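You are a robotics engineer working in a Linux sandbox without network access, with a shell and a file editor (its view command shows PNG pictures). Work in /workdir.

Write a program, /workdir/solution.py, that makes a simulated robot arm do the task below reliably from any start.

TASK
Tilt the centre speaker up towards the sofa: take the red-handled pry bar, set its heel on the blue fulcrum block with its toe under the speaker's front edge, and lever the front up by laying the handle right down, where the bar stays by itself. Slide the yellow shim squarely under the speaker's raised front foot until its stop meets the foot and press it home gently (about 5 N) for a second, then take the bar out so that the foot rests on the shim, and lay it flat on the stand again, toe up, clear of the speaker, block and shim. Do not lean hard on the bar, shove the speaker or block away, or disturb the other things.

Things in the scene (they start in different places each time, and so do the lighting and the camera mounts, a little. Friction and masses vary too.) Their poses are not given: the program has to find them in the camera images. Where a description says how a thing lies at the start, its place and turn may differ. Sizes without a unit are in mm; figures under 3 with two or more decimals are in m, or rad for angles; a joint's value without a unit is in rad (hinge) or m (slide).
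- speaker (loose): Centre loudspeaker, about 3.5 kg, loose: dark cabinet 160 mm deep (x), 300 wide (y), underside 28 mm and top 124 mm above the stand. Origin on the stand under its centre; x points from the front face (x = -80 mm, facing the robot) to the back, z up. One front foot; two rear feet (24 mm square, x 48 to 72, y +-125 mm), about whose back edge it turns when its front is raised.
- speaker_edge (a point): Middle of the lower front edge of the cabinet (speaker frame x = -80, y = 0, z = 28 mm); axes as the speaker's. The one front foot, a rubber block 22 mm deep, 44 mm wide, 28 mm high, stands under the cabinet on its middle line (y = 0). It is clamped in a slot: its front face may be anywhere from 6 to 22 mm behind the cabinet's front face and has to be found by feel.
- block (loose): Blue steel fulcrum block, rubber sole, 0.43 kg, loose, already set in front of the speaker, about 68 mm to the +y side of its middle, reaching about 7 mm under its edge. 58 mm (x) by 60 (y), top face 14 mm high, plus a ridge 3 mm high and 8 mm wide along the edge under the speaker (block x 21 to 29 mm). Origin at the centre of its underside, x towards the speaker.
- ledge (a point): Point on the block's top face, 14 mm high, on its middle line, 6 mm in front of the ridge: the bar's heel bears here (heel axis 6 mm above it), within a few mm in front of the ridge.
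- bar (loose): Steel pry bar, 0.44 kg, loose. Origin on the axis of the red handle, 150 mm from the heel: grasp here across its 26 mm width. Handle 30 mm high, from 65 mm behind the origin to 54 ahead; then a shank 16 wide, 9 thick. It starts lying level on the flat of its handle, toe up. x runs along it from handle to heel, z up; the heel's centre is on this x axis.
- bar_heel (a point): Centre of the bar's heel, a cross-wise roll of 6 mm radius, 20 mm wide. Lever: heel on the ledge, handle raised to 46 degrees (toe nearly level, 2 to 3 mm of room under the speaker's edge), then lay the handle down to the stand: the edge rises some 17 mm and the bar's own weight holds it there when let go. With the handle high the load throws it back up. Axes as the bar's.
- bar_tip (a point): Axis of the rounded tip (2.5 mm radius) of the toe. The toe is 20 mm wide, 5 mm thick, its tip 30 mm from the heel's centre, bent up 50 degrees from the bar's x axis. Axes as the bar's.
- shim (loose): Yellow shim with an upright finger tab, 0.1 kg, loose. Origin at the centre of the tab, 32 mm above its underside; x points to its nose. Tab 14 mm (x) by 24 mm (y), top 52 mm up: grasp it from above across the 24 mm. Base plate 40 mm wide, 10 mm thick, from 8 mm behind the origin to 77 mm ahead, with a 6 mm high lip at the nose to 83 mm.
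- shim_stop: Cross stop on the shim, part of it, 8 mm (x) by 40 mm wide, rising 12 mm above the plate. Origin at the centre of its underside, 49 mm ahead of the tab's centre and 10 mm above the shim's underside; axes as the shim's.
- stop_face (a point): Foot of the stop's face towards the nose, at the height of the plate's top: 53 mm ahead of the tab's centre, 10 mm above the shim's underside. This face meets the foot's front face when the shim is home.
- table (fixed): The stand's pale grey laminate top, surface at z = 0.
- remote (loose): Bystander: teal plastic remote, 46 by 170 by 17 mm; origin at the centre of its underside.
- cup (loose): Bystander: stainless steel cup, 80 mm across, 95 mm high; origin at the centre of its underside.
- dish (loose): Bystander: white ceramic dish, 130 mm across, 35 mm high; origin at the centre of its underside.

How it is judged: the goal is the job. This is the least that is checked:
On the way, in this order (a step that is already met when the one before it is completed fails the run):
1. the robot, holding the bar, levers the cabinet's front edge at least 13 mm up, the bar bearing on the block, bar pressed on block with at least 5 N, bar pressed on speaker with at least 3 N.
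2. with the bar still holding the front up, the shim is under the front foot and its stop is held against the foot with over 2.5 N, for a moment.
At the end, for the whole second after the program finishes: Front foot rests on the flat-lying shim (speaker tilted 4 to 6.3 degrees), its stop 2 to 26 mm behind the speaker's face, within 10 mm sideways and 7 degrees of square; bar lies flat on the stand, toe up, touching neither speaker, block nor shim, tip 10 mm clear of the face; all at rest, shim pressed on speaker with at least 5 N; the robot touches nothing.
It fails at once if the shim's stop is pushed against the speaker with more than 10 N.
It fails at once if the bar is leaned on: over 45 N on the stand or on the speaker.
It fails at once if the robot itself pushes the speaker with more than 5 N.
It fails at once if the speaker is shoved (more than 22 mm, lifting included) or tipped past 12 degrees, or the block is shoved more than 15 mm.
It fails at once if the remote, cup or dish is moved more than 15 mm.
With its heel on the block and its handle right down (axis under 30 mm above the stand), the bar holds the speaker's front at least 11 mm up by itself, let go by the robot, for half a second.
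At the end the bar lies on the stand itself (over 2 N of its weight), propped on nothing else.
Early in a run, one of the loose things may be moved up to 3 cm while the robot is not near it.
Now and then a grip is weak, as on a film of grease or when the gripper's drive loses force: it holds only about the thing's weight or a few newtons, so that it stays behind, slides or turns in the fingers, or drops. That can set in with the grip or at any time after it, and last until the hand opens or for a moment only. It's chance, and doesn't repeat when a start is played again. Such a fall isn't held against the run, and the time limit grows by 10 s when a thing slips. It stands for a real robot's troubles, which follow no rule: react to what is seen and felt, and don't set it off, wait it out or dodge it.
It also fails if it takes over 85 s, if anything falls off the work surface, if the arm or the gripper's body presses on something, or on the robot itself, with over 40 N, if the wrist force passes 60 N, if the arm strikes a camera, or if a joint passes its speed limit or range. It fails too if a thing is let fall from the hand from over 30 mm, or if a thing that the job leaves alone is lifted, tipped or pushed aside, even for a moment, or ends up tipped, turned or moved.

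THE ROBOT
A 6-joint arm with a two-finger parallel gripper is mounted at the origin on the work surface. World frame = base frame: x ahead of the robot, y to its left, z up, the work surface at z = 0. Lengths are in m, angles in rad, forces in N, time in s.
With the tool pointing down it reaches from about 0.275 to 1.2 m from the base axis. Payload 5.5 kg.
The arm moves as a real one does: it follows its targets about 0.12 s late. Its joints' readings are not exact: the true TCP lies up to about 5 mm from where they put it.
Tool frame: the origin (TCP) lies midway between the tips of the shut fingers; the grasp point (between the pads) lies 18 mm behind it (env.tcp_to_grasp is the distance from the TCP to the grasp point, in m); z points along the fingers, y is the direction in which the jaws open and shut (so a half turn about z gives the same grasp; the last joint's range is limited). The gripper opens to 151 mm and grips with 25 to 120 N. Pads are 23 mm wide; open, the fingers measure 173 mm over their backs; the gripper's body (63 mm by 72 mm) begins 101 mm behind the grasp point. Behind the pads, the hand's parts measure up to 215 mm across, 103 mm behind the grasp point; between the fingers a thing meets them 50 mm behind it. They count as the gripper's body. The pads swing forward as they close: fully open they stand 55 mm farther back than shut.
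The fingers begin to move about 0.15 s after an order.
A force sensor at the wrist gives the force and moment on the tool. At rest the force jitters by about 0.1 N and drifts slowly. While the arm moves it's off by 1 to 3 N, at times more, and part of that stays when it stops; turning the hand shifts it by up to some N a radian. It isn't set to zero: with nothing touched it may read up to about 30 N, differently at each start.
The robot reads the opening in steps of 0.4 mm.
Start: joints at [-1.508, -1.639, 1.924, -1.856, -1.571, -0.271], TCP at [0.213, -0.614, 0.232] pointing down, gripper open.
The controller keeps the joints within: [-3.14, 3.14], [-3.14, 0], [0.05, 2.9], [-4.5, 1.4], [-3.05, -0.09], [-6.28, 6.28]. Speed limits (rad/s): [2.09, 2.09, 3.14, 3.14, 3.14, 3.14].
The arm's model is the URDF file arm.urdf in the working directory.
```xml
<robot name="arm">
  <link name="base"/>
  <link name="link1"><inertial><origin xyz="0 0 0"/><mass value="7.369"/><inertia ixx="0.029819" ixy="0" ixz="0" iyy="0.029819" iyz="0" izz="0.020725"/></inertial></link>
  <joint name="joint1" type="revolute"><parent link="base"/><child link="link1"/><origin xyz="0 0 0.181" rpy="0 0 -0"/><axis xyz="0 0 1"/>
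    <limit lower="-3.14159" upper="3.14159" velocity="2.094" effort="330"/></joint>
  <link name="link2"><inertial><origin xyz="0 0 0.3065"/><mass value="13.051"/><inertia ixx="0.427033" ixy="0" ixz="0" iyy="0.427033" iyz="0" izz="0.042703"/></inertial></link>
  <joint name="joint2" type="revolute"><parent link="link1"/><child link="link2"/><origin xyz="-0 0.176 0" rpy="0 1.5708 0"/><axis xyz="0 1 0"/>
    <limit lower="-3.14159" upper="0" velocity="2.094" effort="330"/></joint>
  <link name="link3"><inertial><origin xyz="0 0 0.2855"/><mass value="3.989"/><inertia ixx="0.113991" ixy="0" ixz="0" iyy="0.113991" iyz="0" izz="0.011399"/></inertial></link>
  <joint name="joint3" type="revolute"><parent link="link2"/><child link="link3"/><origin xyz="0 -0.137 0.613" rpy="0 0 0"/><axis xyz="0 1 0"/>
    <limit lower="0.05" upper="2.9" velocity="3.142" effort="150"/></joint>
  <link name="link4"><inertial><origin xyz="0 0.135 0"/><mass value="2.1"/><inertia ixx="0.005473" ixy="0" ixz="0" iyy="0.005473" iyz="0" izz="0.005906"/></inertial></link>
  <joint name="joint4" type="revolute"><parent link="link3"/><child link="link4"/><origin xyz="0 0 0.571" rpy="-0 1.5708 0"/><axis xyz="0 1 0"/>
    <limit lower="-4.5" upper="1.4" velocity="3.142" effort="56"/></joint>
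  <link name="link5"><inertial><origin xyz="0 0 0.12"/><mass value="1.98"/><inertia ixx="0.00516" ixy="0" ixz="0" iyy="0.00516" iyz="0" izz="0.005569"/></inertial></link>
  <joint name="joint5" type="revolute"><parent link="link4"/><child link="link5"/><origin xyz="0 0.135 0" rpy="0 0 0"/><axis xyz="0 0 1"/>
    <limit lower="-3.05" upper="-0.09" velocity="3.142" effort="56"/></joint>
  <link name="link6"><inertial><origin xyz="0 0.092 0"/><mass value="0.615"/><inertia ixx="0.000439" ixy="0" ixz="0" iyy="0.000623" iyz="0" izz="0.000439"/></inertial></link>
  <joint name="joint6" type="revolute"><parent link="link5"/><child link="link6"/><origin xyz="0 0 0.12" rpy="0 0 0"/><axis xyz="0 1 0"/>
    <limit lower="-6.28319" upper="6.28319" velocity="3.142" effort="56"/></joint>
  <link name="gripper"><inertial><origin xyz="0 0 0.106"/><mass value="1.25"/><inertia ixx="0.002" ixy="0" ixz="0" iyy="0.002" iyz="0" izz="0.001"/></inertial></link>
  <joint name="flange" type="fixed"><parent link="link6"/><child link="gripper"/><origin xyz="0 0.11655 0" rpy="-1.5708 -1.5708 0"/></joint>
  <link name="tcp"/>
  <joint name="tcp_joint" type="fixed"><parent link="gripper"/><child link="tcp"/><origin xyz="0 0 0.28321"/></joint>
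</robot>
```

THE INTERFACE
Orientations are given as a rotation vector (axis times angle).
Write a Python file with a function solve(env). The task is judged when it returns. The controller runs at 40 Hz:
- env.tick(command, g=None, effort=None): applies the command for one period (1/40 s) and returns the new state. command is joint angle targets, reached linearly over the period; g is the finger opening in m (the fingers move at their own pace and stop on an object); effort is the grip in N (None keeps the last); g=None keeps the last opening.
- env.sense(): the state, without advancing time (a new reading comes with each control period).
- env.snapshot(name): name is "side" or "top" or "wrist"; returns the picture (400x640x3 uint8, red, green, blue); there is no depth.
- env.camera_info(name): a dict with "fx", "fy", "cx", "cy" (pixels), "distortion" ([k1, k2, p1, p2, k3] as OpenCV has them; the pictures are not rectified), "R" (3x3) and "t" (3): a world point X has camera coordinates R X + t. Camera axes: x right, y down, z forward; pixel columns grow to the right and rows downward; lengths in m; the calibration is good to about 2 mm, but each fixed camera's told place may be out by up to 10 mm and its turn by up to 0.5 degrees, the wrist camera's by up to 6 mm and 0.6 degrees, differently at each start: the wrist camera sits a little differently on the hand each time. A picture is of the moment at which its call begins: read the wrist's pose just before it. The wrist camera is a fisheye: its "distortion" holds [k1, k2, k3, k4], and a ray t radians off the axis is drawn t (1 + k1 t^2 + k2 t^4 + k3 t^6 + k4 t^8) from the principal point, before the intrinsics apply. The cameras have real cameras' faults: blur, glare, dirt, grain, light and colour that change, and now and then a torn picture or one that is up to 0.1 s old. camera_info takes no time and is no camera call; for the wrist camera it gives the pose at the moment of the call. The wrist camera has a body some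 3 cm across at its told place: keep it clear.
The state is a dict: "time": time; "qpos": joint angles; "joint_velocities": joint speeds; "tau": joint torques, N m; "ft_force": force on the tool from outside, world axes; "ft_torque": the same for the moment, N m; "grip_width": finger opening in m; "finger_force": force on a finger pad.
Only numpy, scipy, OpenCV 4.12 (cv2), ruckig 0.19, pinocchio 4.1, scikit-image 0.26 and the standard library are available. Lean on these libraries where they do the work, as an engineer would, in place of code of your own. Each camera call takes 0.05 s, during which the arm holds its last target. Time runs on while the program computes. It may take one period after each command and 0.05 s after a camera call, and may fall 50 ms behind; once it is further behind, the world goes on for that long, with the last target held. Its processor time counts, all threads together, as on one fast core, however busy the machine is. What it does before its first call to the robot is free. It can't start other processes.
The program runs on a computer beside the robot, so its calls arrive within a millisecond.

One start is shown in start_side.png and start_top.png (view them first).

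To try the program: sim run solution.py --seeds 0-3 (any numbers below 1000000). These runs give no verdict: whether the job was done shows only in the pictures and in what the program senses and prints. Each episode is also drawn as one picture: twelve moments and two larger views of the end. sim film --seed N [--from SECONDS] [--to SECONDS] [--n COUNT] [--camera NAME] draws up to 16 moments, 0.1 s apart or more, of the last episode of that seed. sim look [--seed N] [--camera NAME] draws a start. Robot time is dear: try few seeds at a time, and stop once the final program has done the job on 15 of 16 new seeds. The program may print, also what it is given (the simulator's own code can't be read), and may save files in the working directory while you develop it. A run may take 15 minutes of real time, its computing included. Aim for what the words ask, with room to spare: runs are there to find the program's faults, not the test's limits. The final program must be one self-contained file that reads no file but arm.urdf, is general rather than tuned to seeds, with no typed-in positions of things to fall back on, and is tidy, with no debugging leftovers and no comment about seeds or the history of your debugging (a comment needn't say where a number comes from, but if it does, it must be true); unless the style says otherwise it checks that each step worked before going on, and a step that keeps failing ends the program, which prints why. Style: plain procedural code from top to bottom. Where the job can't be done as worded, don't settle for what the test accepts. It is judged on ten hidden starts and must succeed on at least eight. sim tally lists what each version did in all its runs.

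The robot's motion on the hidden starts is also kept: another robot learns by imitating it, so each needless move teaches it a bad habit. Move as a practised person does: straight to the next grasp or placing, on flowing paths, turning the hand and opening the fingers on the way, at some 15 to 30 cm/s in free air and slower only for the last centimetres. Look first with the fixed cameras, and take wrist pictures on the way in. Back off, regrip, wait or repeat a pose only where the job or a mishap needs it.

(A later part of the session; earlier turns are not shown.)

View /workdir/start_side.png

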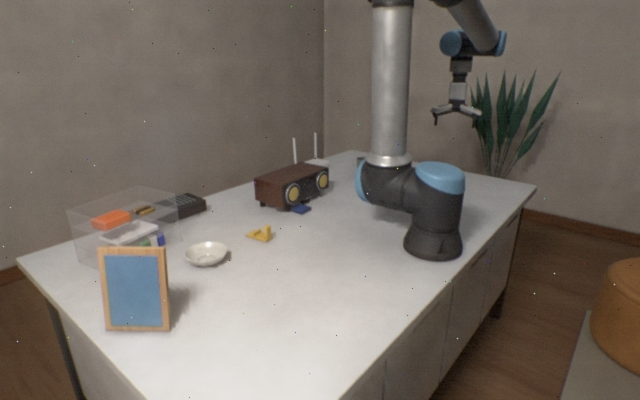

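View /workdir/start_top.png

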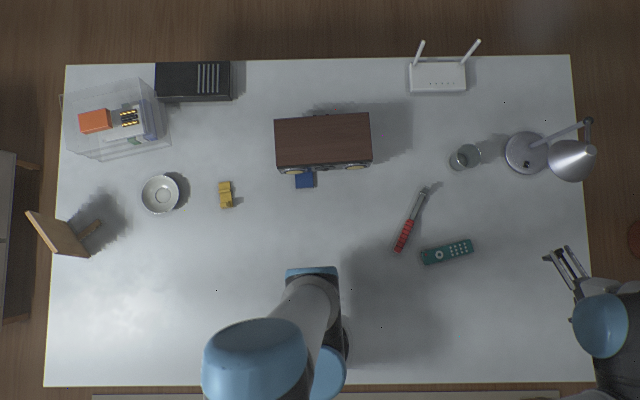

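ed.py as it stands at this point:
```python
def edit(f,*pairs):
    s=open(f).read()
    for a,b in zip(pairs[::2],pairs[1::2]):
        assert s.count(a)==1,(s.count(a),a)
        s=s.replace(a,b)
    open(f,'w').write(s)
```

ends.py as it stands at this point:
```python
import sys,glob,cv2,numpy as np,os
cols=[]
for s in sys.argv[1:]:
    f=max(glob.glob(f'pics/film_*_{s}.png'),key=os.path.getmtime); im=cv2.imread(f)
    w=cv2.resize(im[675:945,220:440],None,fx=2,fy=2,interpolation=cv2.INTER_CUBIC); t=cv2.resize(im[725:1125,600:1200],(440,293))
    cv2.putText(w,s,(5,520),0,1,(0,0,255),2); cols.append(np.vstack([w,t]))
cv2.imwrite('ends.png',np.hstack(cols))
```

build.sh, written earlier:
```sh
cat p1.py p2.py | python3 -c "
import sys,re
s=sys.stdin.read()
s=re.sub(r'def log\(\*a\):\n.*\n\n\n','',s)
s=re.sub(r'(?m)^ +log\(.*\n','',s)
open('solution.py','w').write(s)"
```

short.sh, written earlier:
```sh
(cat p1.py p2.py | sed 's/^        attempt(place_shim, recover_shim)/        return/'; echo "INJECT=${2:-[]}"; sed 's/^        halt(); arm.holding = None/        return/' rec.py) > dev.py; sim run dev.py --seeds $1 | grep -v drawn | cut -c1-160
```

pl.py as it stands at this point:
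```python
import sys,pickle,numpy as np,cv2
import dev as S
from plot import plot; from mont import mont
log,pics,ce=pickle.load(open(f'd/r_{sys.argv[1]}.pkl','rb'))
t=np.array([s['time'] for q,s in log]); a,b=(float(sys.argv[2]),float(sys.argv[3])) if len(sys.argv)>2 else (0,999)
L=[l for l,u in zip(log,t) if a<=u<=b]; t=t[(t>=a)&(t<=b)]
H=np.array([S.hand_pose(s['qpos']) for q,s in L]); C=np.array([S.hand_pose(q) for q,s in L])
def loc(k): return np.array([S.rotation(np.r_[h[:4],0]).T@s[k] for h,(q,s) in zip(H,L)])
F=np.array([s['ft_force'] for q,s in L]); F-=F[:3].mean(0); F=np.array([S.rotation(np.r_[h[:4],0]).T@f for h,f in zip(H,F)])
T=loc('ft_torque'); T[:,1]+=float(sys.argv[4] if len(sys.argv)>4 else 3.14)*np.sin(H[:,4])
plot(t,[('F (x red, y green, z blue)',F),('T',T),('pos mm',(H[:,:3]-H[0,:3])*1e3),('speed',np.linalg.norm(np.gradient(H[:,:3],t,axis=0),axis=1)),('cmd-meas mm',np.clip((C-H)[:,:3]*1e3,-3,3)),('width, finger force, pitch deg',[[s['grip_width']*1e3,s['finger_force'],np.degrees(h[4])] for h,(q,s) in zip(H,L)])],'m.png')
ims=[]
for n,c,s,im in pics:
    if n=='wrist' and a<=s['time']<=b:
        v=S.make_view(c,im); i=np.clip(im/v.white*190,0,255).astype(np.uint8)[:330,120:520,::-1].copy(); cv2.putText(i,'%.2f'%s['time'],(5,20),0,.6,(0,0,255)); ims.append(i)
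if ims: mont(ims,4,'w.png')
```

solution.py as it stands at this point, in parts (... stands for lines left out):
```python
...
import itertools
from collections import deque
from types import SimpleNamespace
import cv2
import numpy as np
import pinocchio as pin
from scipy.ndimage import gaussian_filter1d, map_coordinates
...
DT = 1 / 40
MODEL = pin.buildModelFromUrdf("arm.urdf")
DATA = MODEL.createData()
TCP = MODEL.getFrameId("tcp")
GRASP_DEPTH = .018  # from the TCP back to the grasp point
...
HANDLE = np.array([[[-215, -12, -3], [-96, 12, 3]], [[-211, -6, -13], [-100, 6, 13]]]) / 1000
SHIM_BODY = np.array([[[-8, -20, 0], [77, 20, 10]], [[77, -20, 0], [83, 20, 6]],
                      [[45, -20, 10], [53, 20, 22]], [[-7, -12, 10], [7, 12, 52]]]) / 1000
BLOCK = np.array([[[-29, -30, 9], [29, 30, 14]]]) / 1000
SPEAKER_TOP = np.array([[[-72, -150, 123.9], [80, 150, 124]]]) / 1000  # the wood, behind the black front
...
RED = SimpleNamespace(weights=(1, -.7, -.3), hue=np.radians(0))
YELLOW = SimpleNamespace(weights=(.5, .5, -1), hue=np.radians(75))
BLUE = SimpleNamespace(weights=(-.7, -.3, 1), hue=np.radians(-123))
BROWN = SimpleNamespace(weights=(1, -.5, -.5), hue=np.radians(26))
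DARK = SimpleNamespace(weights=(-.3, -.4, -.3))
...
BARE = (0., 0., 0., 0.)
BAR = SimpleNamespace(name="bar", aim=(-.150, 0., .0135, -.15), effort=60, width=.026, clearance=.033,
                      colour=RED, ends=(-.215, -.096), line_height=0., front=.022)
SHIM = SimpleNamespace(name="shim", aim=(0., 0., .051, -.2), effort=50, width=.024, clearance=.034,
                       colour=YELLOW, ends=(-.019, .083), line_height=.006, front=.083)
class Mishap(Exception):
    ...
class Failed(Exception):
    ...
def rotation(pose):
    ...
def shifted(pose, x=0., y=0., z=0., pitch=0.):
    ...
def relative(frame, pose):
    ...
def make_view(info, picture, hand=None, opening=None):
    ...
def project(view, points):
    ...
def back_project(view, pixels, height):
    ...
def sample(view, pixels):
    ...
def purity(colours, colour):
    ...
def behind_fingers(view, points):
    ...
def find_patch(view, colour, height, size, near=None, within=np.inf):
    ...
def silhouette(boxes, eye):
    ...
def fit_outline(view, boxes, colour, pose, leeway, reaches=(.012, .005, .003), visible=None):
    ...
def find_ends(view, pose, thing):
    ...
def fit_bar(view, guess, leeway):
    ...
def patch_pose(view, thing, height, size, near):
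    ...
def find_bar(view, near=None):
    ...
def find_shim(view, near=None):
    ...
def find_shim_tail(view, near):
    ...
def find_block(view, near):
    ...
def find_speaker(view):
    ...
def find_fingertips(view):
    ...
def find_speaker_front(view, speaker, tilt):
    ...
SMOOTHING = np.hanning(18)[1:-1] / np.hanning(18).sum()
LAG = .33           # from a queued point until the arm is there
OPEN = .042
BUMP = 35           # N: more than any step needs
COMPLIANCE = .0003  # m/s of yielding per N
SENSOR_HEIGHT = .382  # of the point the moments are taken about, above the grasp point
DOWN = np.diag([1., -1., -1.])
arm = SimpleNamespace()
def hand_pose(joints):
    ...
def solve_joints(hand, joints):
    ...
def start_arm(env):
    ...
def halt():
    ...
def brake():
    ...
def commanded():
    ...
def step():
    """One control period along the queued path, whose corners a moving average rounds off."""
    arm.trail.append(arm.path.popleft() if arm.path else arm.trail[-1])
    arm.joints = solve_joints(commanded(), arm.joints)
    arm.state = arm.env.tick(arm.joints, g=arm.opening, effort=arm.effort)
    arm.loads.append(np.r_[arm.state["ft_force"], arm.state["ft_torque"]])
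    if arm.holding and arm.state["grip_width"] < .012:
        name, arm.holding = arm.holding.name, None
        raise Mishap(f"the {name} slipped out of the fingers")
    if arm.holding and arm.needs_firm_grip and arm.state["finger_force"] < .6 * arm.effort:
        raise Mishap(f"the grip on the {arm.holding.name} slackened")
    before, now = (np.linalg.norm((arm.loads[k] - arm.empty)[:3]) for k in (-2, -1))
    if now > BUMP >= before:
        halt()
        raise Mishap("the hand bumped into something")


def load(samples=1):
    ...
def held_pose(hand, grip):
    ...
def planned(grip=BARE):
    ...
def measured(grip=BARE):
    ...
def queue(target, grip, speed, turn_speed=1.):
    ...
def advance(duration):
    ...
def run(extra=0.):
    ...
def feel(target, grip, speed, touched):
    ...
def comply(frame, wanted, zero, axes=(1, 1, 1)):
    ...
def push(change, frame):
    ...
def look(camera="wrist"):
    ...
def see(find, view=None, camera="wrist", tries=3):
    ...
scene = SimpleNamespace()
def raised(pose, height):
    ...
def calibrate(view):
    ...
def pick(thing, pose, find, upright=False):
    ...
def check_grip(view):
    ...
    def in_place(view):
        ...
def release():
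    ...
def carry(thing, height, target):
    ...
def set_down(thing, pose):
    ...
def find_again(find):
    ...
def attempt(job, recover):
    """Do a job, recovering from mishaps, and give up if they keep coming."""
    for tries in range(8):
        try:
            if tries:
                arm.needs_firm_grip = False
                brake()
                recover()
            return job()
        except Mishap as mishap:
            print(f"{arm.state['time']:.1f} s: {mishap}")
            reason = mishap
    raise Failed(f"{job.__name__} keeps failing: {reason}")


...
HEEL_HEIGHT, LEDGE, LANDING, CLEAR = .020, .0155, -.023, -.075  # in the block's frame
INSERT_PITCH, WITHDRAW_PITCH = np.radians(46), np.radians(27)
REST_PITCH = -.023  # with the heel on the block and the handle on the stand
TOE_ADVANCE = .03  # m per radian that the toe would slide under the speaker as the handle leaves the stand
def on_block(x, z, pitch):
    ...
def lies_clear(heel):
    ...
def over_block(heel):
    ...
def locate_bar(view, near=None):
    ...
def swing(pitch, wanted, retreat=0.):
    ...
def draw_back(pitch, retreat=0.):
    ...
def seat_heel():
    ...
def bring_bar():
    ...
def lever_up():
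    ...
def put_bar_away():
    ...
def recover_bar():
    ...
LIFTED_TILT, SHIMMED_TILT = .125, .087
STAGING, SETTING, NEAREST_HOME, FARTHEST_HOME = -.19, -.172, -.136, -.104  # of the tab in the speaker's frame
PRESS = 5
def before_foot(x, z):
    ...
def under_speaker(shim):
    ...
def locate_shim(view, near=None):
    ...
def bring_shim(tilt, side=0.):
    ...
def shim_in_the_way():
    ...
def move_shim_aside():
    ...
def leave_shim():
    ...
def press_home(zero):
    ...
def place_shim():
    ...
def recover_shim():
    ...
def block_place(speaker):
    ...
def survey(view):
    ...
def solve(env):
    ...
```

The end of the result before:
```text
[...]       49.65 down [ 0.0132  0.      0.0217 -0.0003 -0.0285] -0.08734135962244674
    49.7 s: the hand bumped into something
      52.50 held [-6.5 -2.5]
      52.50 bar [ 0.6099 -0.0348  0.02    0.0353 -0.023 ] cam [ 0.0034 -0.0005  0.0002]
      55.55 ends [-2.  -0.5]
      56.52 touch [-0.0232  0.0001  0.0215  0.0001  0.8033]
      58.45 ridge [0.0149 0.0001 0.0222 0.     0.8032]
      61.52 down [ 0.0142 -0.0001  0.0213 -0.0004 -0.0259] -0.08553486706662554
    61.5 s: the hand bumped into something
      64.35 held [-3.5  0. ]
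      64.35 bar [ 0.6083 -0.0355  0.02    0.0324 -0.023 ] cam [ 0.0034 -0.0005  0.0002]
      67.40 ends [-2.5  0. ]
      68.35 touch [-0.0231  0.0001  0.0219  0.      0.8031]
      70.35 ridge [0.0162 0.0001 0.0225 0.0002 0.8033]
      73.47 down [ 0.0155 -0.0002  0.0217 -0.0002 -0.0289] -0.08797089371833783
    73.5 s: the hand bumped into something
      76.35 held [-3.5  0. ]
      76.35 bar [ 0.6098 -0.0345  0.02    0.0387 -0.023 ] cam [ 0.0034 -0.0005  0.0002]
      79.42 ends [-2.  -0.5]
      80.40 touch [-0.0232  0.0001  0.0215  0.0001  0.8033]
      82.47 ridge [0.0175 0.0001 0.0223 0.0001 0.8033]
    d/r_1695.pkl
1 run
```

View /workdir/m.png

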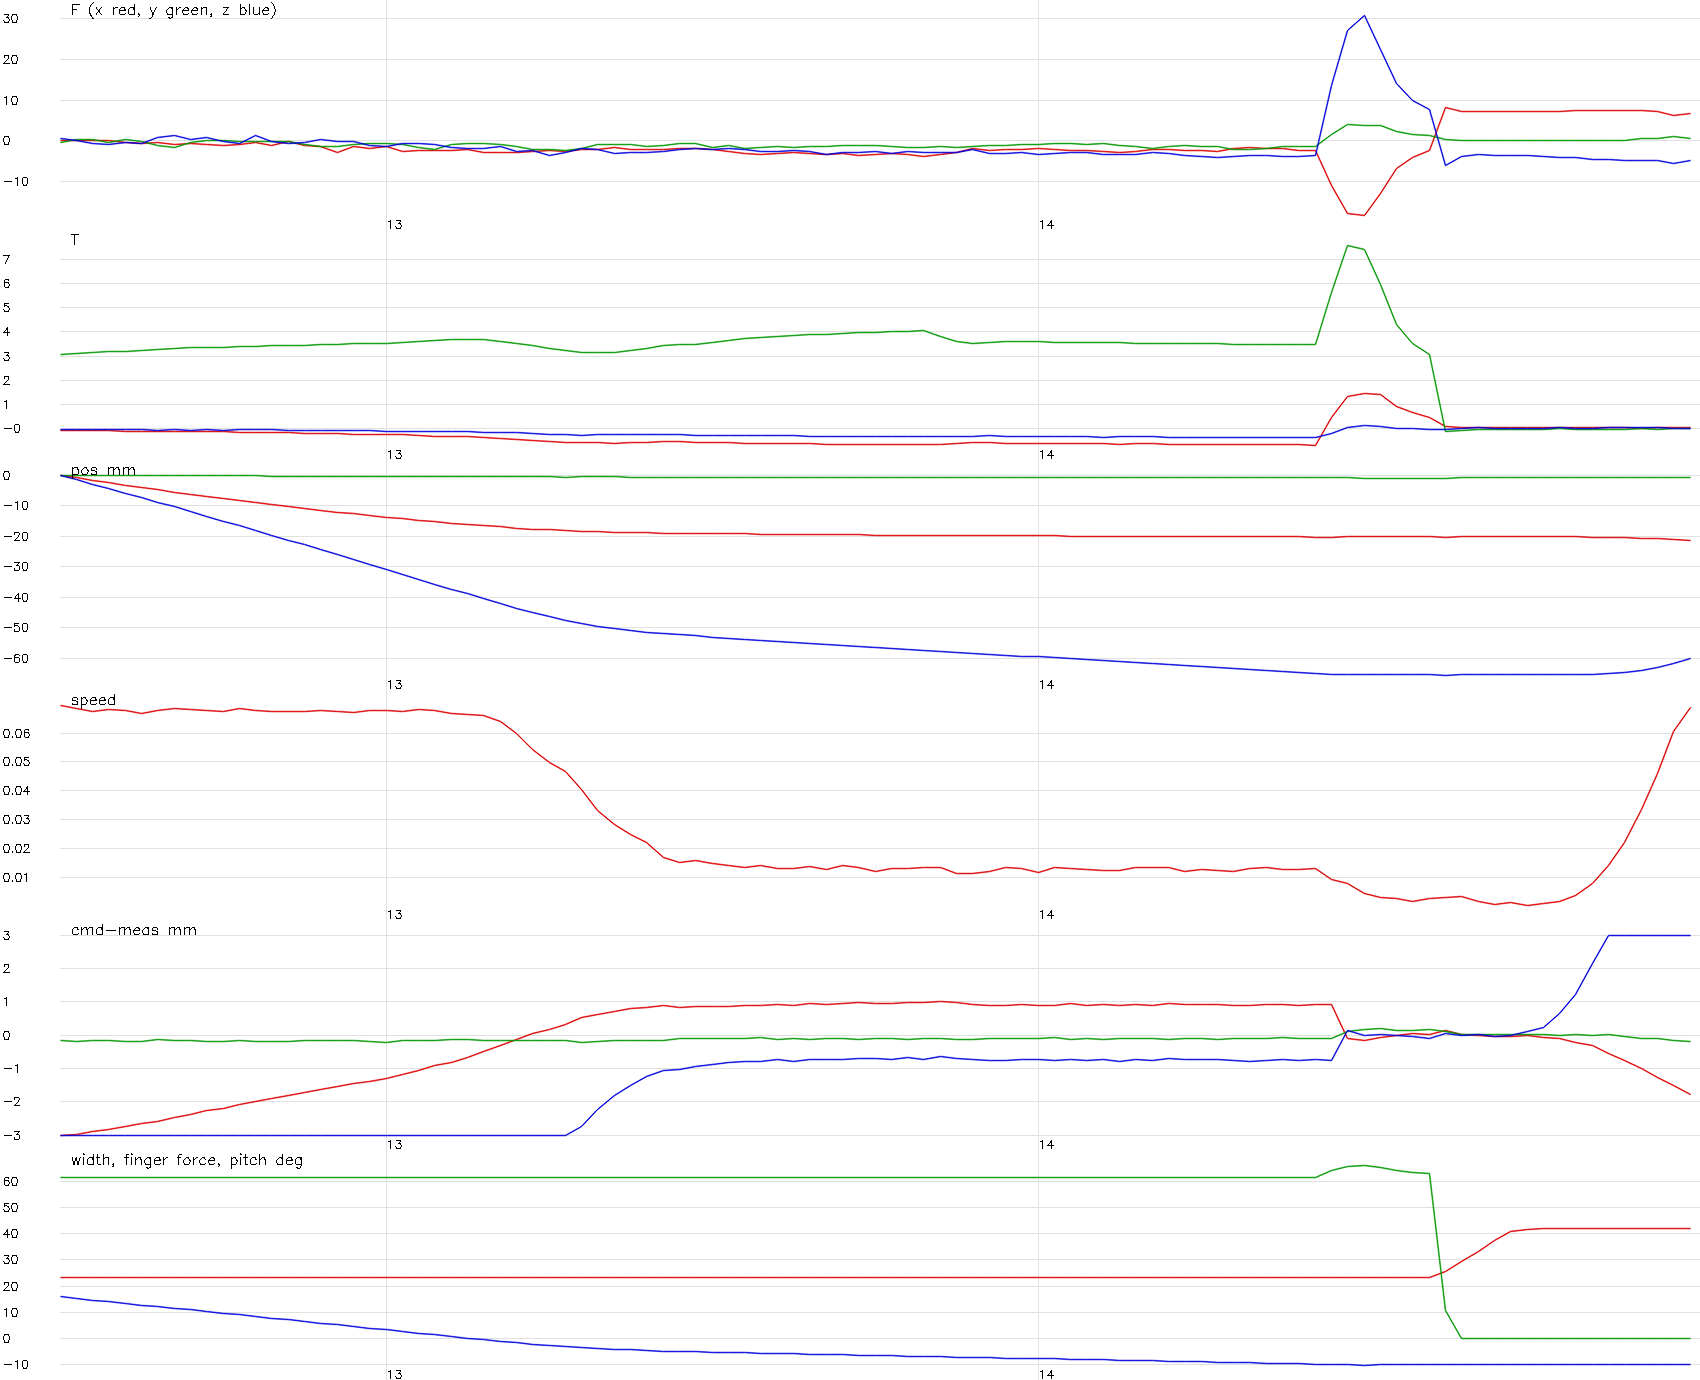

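```bash
cd /workdir && python3 - <<'EOF'
from ed import edit
edit('p2.py',"BAR.grip, .013)  # slowly","BAR.grip, .011)  # slowly",
"    if now > BUMP >= before:\n","    moving = (arm.trail[0] != arm.trail[-1]).any()\n    if moving and now > BUMP >= before:\n")
EOF
sed -i 's/^(cat p1.py p2.py | /(cat p1.py p2.py | sed "s#tries in range(8)#tries in range(1)#" | /' short2.sh; bash short2.sh 407; bash build.sh; md5sum solution.py
```

```text
seed 407: ran (16.77 s)
  peaks (forces smoothed over 0.04 s; joint_speed as a share of its limit): {'wrist_N': 34.43, 'joint_speed': 0.37}
  printed:
      5.10 held [-2.5  1. ]
      5.10 bar [0.5417 0.3628 0.015  0.6301 0.    ] cam [ 0.0034 -0.0005  0.0002]
      5.67 ends [0.5 0. ]
      7.30 ends [-0.5 -0.5]
      7.30 block [ 0.5942 -0.0361  0.      0.0366  0.    ] [-0.001   0.0012  0.      0.0365  0.    ]
      8.70 ends [-3.  -0.5]
      9.70 touch [-0.0232  0.0001  0.0212  0.0001  0.8032]
      11.35 ridge [0.01   0.0001 0.0218 0.0001 0.8032]
      14.65 down [ 0.0094 -0.0002  0.021  -0.0003 -0.0255] -0.08348820025484632
      15.43 rests [ 0.0085 -0.0005  0.02   -0.0066 -0.023 ]
    d/r_1695.pkl
1 run
3f8d1d51ec5767d02ca48f8e1d31b9df  solution.py
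```

```bash
cd /workdir && cat > fin.sh <<'EOF'
sim run solution.py --seeds $1-$(($1+3)) | grep -v "drawn\|printed" | sed -E 's/\(forces smoothed.*limit\)//'; python3 ends.py $(seq $1 $(($1+3))); sim tally | grep "as it stands"
EOF
bash fin.sh 500
```

View /workdir/ends.png

```text
seed 500: ran (46.53 s)
  peaks : {'wrist_N': 20.62, 'joint_speed': 0.38}
    4.1 s: the bar is not where it was seen
    25.6 s: the grip on the shim slackened
    Done: the speaker rests on the shim and the bar lies on the stand.
seed 501: ran (35.3 s)
  peaks : {'wrist_N': 19.12, 'joint_speed': 0.35}
    Done: the speaker rests on the shim and the bar lies on the stand.
seed 502: ran (36.65 s)
  peaks : {'wrist_N': 19.56, 'joint_speed': 0.38}
    Done: the speaker rests on the shim and the bar lies on the stand.
seed 503: ran (34.9 s)
  peaks : {'wrist_N': 21.4, 'joint_speed': 0.33}
    Done: the speaker rests on the shim and the bar lies on the stand.
4 run
version 28, solution.py as it stands: 4 runs, on seeds 500-503; peak wrist force 21 N, highest fall 0 mm, largest shift of a thing to be left alone 13 mm
```

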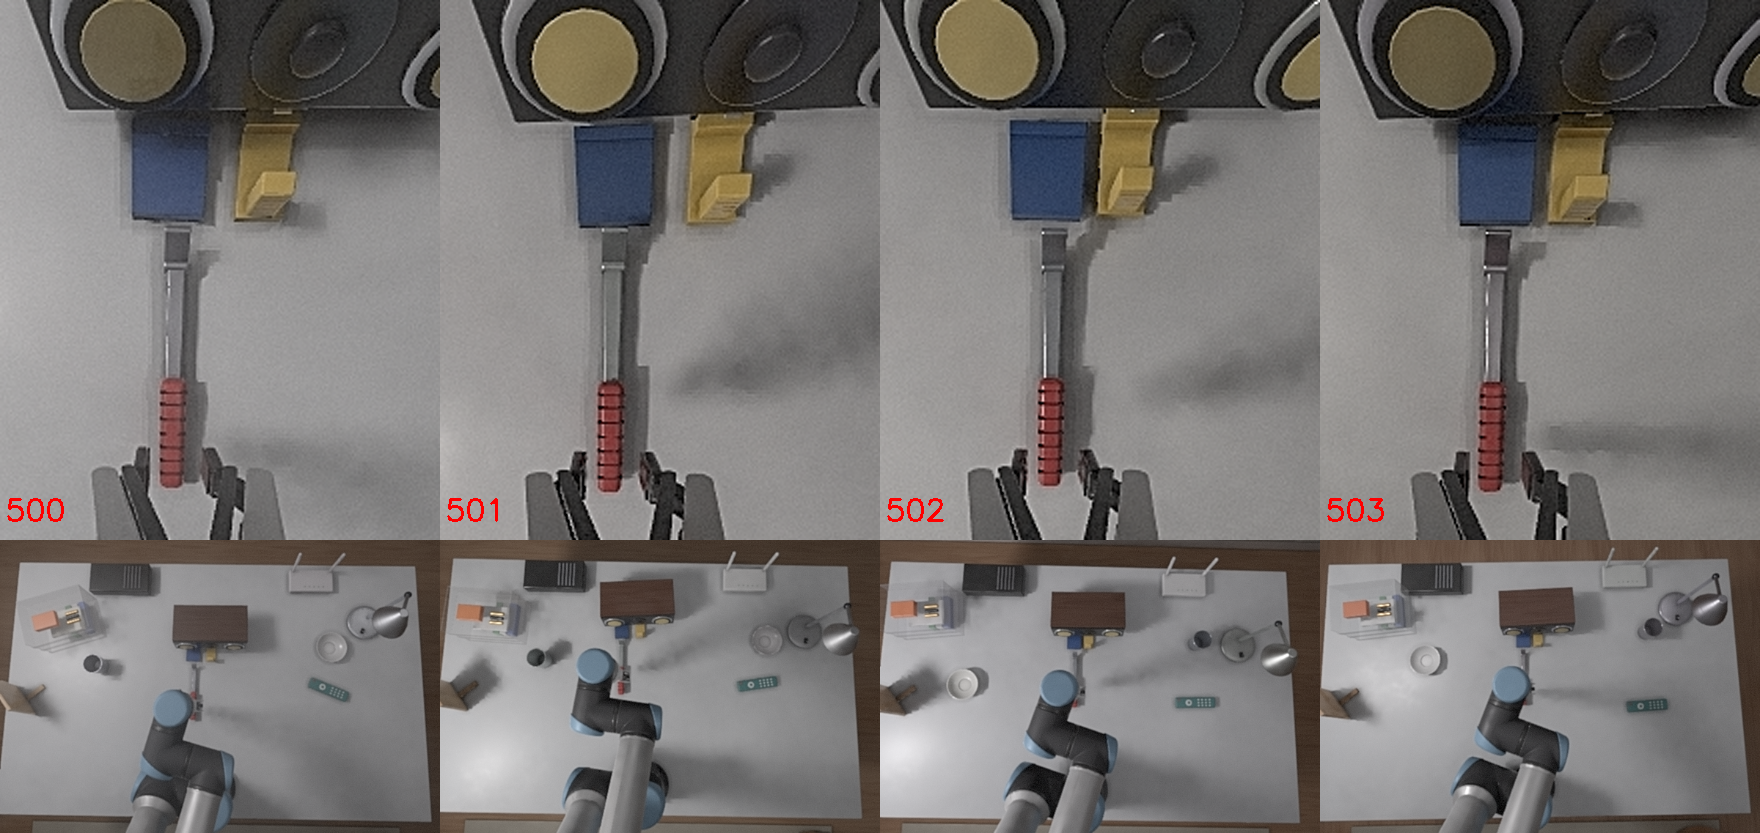

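```bash
cd /workdir && sed 's/^(cat p1.py p2.py | /(cat p1.py p2.py | sed "s#tries in range(8)#tries in range(1)#" | /' short.sh > short1.sh; bash short1.sh 500 | tee o.txt; n=$(grep -o 'r_[0-9]*' o.txt | cut -c3-); python3 pl.py $n 0 5 3.29; cat > t25.py <<'EOF'
import sys,pickle,numpy as np,cv2
import dev as S
np.set_printoptions(precision=4,suppress=True)
log,pics,ce=pickle.load(open(f'd/r_{sys.argv[1]}.pkl','rb'))
n,c,s,im=pics[0]; v=S.make_view(c,im); bar=S.find_bar(v); sp=S.find_speaker(v); print(bar)
S.scene.block=S.block_place(sp)
for n,c,s,im in pics[1:4]:
    v=S.make_view(c,im,S.hand_pose(s['qpos']),s['grip_width']); e=S.find_fingertips(v); print(s['time'],e)
    if e is not None: v.eye-=S.rotation(v.hand)@e
    for g in (S.patch_pose(v,S.BAR,.018,(.119,.026),bar),bar):
        if g is None: print(' no patch'); continue
        p,sh=S.fit_outline(v,S.HANDLE,S.RED,np.r_[g[:2],.015,g[3],0],(.01,.01,0,.1,0)); print('  ',g,p,sh,S.find_ends(v,p,S.BAR))
EOF
python3 t25.py $n
```

View /workdir/w.png

```text
seed 500: ran (5.48 s)
  peaks (forces smoothed over 0.04 s; joint_speed as a share of its limit): {'wrist_N': 2.18, 'joint_speed': 0.38}
  printed:
    4.1 s: the bar is not where it was seen
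    Stopped: lever_up keeps failing: the bar is not where it was seen.
    d/r_8531.pkl
1 run
[0.5497 0.3984 0.015  0.4946 0.    ]
3.875 [ 0.0041 -0.004  -0.    ]
   [0.5305 0.4241 0.     0.4911 0.    ] [0.5267 0.4234 0.015  0.4848 0.    ] 0.9 [-0.0135  0.    ]
   [0.5497 0.3984 0.015  0.4946 0.    ] [0.5602 0.3824 0.015  0.3226 0.    ] 0.14666666666666667 [-0.01   -0.0975]
4.0 [ 0.0041 -0.0041 -0.    ]
   [0.5347 0.422  0.     0.4739 0.    ] [0.5276 0.4217 0.015  0.4707 0.    ] 0.8421052631578947 [-0.0145  0.0005]
   [0.5497 0.3984 0.015  0.4946 0.    ] [0.548  0.4143 0.015  0.4714 0.    ] 0.37777777777777777 [ 0.001  -0.0175]
4.125 [ 0.0041 -0.0041 -0.0002]
   [0.5316 0.4235 0.     0.4873 0.    ] [0.5265 0.4235 0.015  0.4855 0.    ] 0.8648648648648649 [-0.016   0.0005]
   [0.5497 0.3984 0.015  0.4946 0.    ] [0.5591 0.3824 0.015  0.3091 0.    ] 0.2028985507246377 [-0.02   -0.0685]
```

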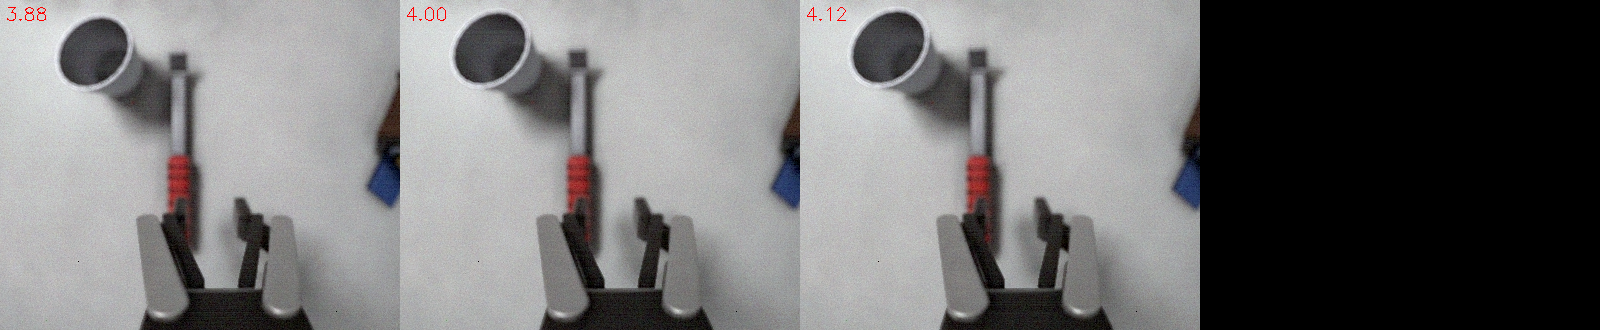

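```bash
cd /workdir && bash fin.sh 504
```

View /workdir/ends.png

```text
seed 504: ran (33.95 s)
  peaks : {'wrist_N': 16.61, 'joint_speed': 0.52}
    Done: the speaker rests on the shim and the bar lies on the stand.
seed 505: ran (36.33 s)
  peaks : {'wrist_N': 17.55, 'joint_speed': 0.36}
    Done: the speaker rests on the shim and the bar lies on the stand.
seed 506: ran (38.53 s)
  peaks : {'wrist_N': 17.82, 'joint_speed': 0.38}
    Done: the speaker rests on the shim and the bar lies on the stand.
seed 507: ran (34.38 s)
  peaks : {'wrist_N': 18.8, 'joint_speed': 0.42}
    Done: the speaker rests on the shim and the bar lies on the stand.
4 run
version 28, solution.py as it stands: 8 runs, on seeds 500-507; peak wrist force 21 N, highest fall 0 mm, largest shift of a thing to be left alone 13 mm
```

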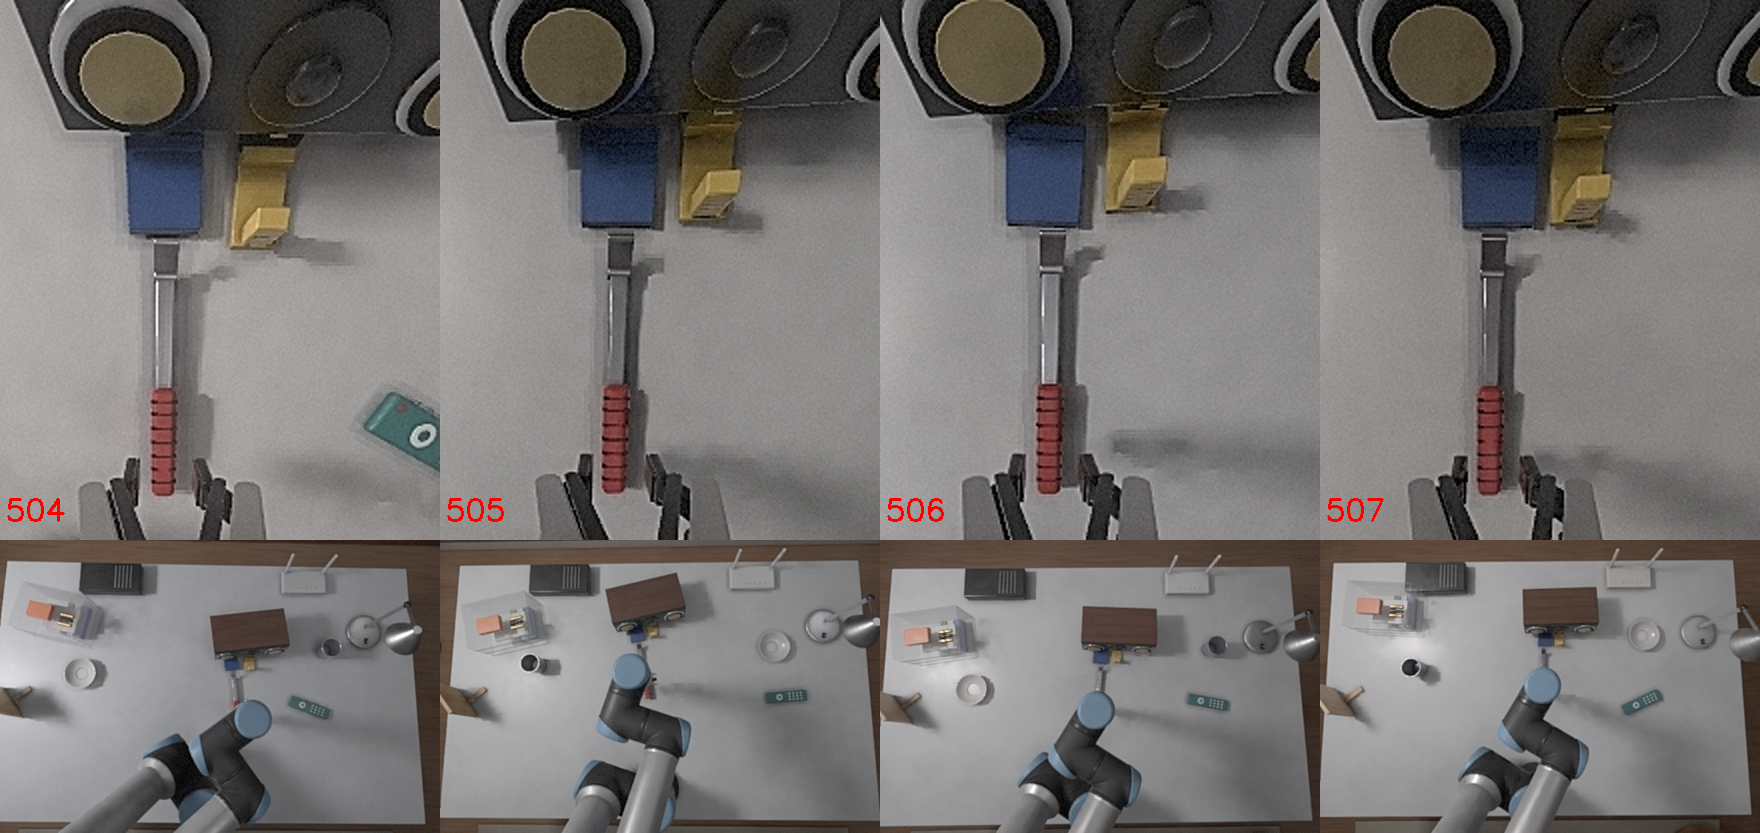

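```bash
cd /workdir && bash fin.sh 508
```

View /workdir/ends.png

```text
seed 508: ran (46.55 s)
  peaks : {'wrist_N': 19.98, 'joint_speed': 0.42}
    19.4 s: the grip on the shim slackened
    24.7 s: the grip on the shim slackened
    Done: the speaker rests on the shim and the bar lies on the stand.
seed 509: ran (41.4 s)
  peaks : {'wrist_N': 18.69, 'joint_speed': 0.39}
    Done: the speaker rests on the shim and the bar lies on the stand.
seed 510: ran (44.15 s)
  peaks : {'wrist_N': 16.19, 'joint_speed': 0.41}
    3.9 s: the grip on the bar slackened
    21.9 s: the grip on the shim slackened
    Done: the speaker rests on the shim and the bar lies on the stand.
seed 511: ran (43.6 s)
  peaks : {'wrist_N': 17.69, 'joint_speed': 0.41}
    30.7 s: the bar slipped out of the fingers
    34.7 s: the bar slipped out of the fingers
    Done: the speaker rests on the shim and the bar lies on the stand.
4 run
version 28, solution.py as it stands: 12 runs, on seeds 500-511; peak wrist force 21 N, highest fall 0 mm, largest shift of a thing to be left alone 13 mm
```

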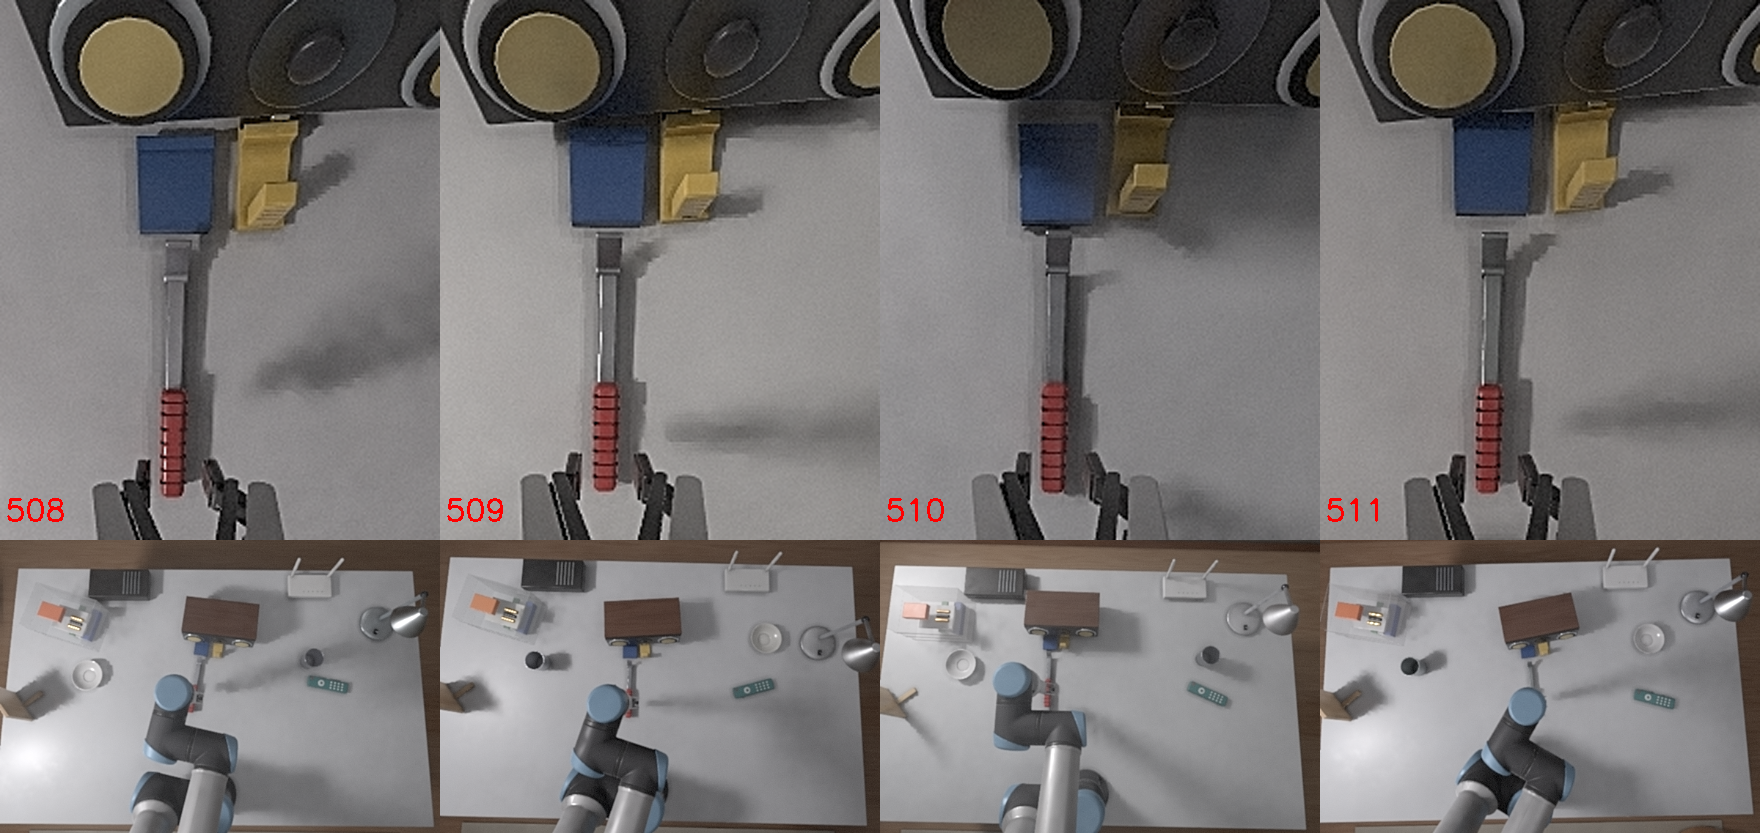

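```bash
cd /workdir && bash fin.sh 512
```

View /workdir/ends.png

```text
seed 512: ran (36.58 s)
  peaks : {'wrist_N': 25.78, 'joint_speed': 0.45}
    Done: the speaker rests on the shim and the bar lies on the stand.
seed 513: ran (44.8 s)
  peaks : {'wrist_N': 20.14, 'joint_speed': 0.32}
    3.4 s: the grip on the bar slackened
    21.1 s: the grip on the shim slackened
    Done: the speaker rests on the shim and the bar lies on the stand.
seed 514: ran (34.3 s)
  peaks : {'wrist_N': 21.3, 'joint_speed': 0.34}
    Done: the speaker rests on the shim and the bar lies on the stand.
seed 515: ran (37.13 s)
  peaks : {'wrist_N': 16.31, 'joint_speed': 0.42}
    Done: the speaker rests on the shim and the bar lies on the stand.
4 run
version 28, solution.py as it stands: 16 runs, on seeds 500-515; peak wrist force 26 N, highest fall 0 mm, largest shift of a thing to be left alone 13 mm
```

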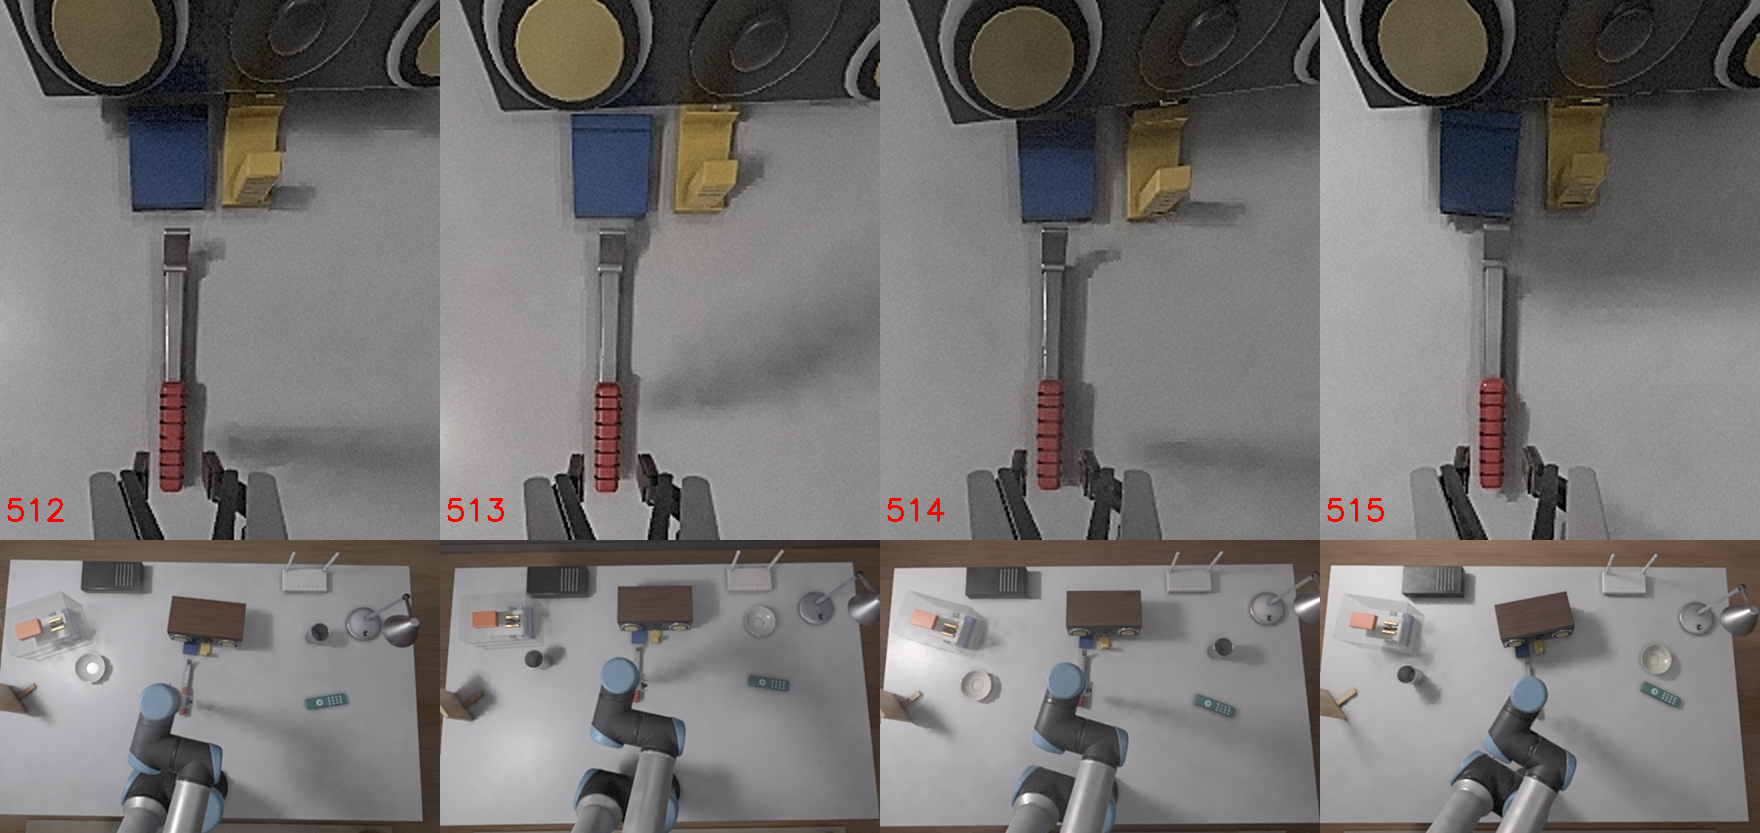

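```bash
cd /workdir && md5sum solution.py; wc -l solution.py; grep -n -i "log(\"\|seed\|debug\|pickle\|open(\|print(" solution.py; awk 'length>120' solution.py; python3 - <<'EOF'
import ast,re
s=open('solution.py').read(); t=ast.parse(s)
for f in [n for n in t.body if isinstance(n,ast.FunctionDef)]:
    st={n.id for n in ast.walk(f) if isinstance(n,ast.Name) and isinstance(n.ctx,ast.Store)}; ld={n.id for n in ast.walk(f) if isinstance(n,ast.Name) and isinstance(n.ctx,ast.Load)}
    if st-ld-{'_'}: print(f.name,'unused',st-ld)
    if len(re.findall(r'\b'+f.name+r'\b',s))<2 and f.name!='solve': print('uncalled',f.name)
for n in t.body:
    if isinstance(n,ast.Assign):
        for m in ast.walk(n.targets[0]):
            if isinstance(m,ast.Name) and len(re.findall(r'\b'+m.id+r'\b',s))<2: print('unused const',m.id)
EOF
sim tally | tail -12
```

```text
3f8d1d51ec5767d02ca48f8e1d31b9df  solution.py
931 solution.py
626:            print(f"{arm.state['time']:.1f} s: {mishap}")
929:        print("Done: the speaker rests on the shim and the bar lies on the stand.")
931:        print(f"Stopped: {failure}.")
version 18, dev.py: 1 runs, on seeds 201; peak wrist force 29 N, highest fall 9 mm, largest shift of a thing to be left alone 12 mm
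version 19, solution.py: 8 runs, on seeds 300-307; peak wrist force 22 N, highest fall 0 mm, largest shift of a thing to be left alone 12 mm
version 20, dev.py: 1 runs, on seeds 307; peak wrist force 7 N, highest fall 0 mm, largest shift of a thing to be left alone 0 mm
version 21, dev.py: 1 runs, on seeds 307; peak wrist force 17 N, highest fall 0 mm, largest shift of a thing to be left alone 10 mm
version 22, solution.py: 8 runs, on seeds 400-407; peak wrist force 53 N, highest fall 0 mm, largest shift of a thing to be left alone 13 mm
version 23, dev.py: 1 runs, on seeds 403; peak wrist force 18 N, highest fall 0 mm, largest shift of a thing to be left alone 11 mm
version 24, dev.py: 1 runs, on seeds 407; peak wrist force 17 N, highest fall 0 mm, largest shift of a thing to be left alone 12 mm
version 25, dev.py: 1 runs, on seeds 407; peak wrist force 18 N, highest fall 7 mm, largest shift of a thing to be left alone 12 mm
version 26, dev.py: 1 runs, on seeds 407; peak wrist force 38 N, highest fall 0 mm, largest shift of a thing to be left alone 18 mm
version 27, dev.py: 1 runs, on seeds 407; peak wrist force 34 N, highest fall 0 mm, largest shift of a thing to be left alone 12 mm
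version 28, solution.py as it stands: 16 runs, on seeds 500-515; peak wrist force 26 N, highest fall 0 mm, largest shift of a thing to be left alone 13 mm
version 29, dev.py: 1 runs, on seeds 500; peak wrist force 2 N, highest fall 0 mm, largest shift of a thing to be left alone 0 mm
```

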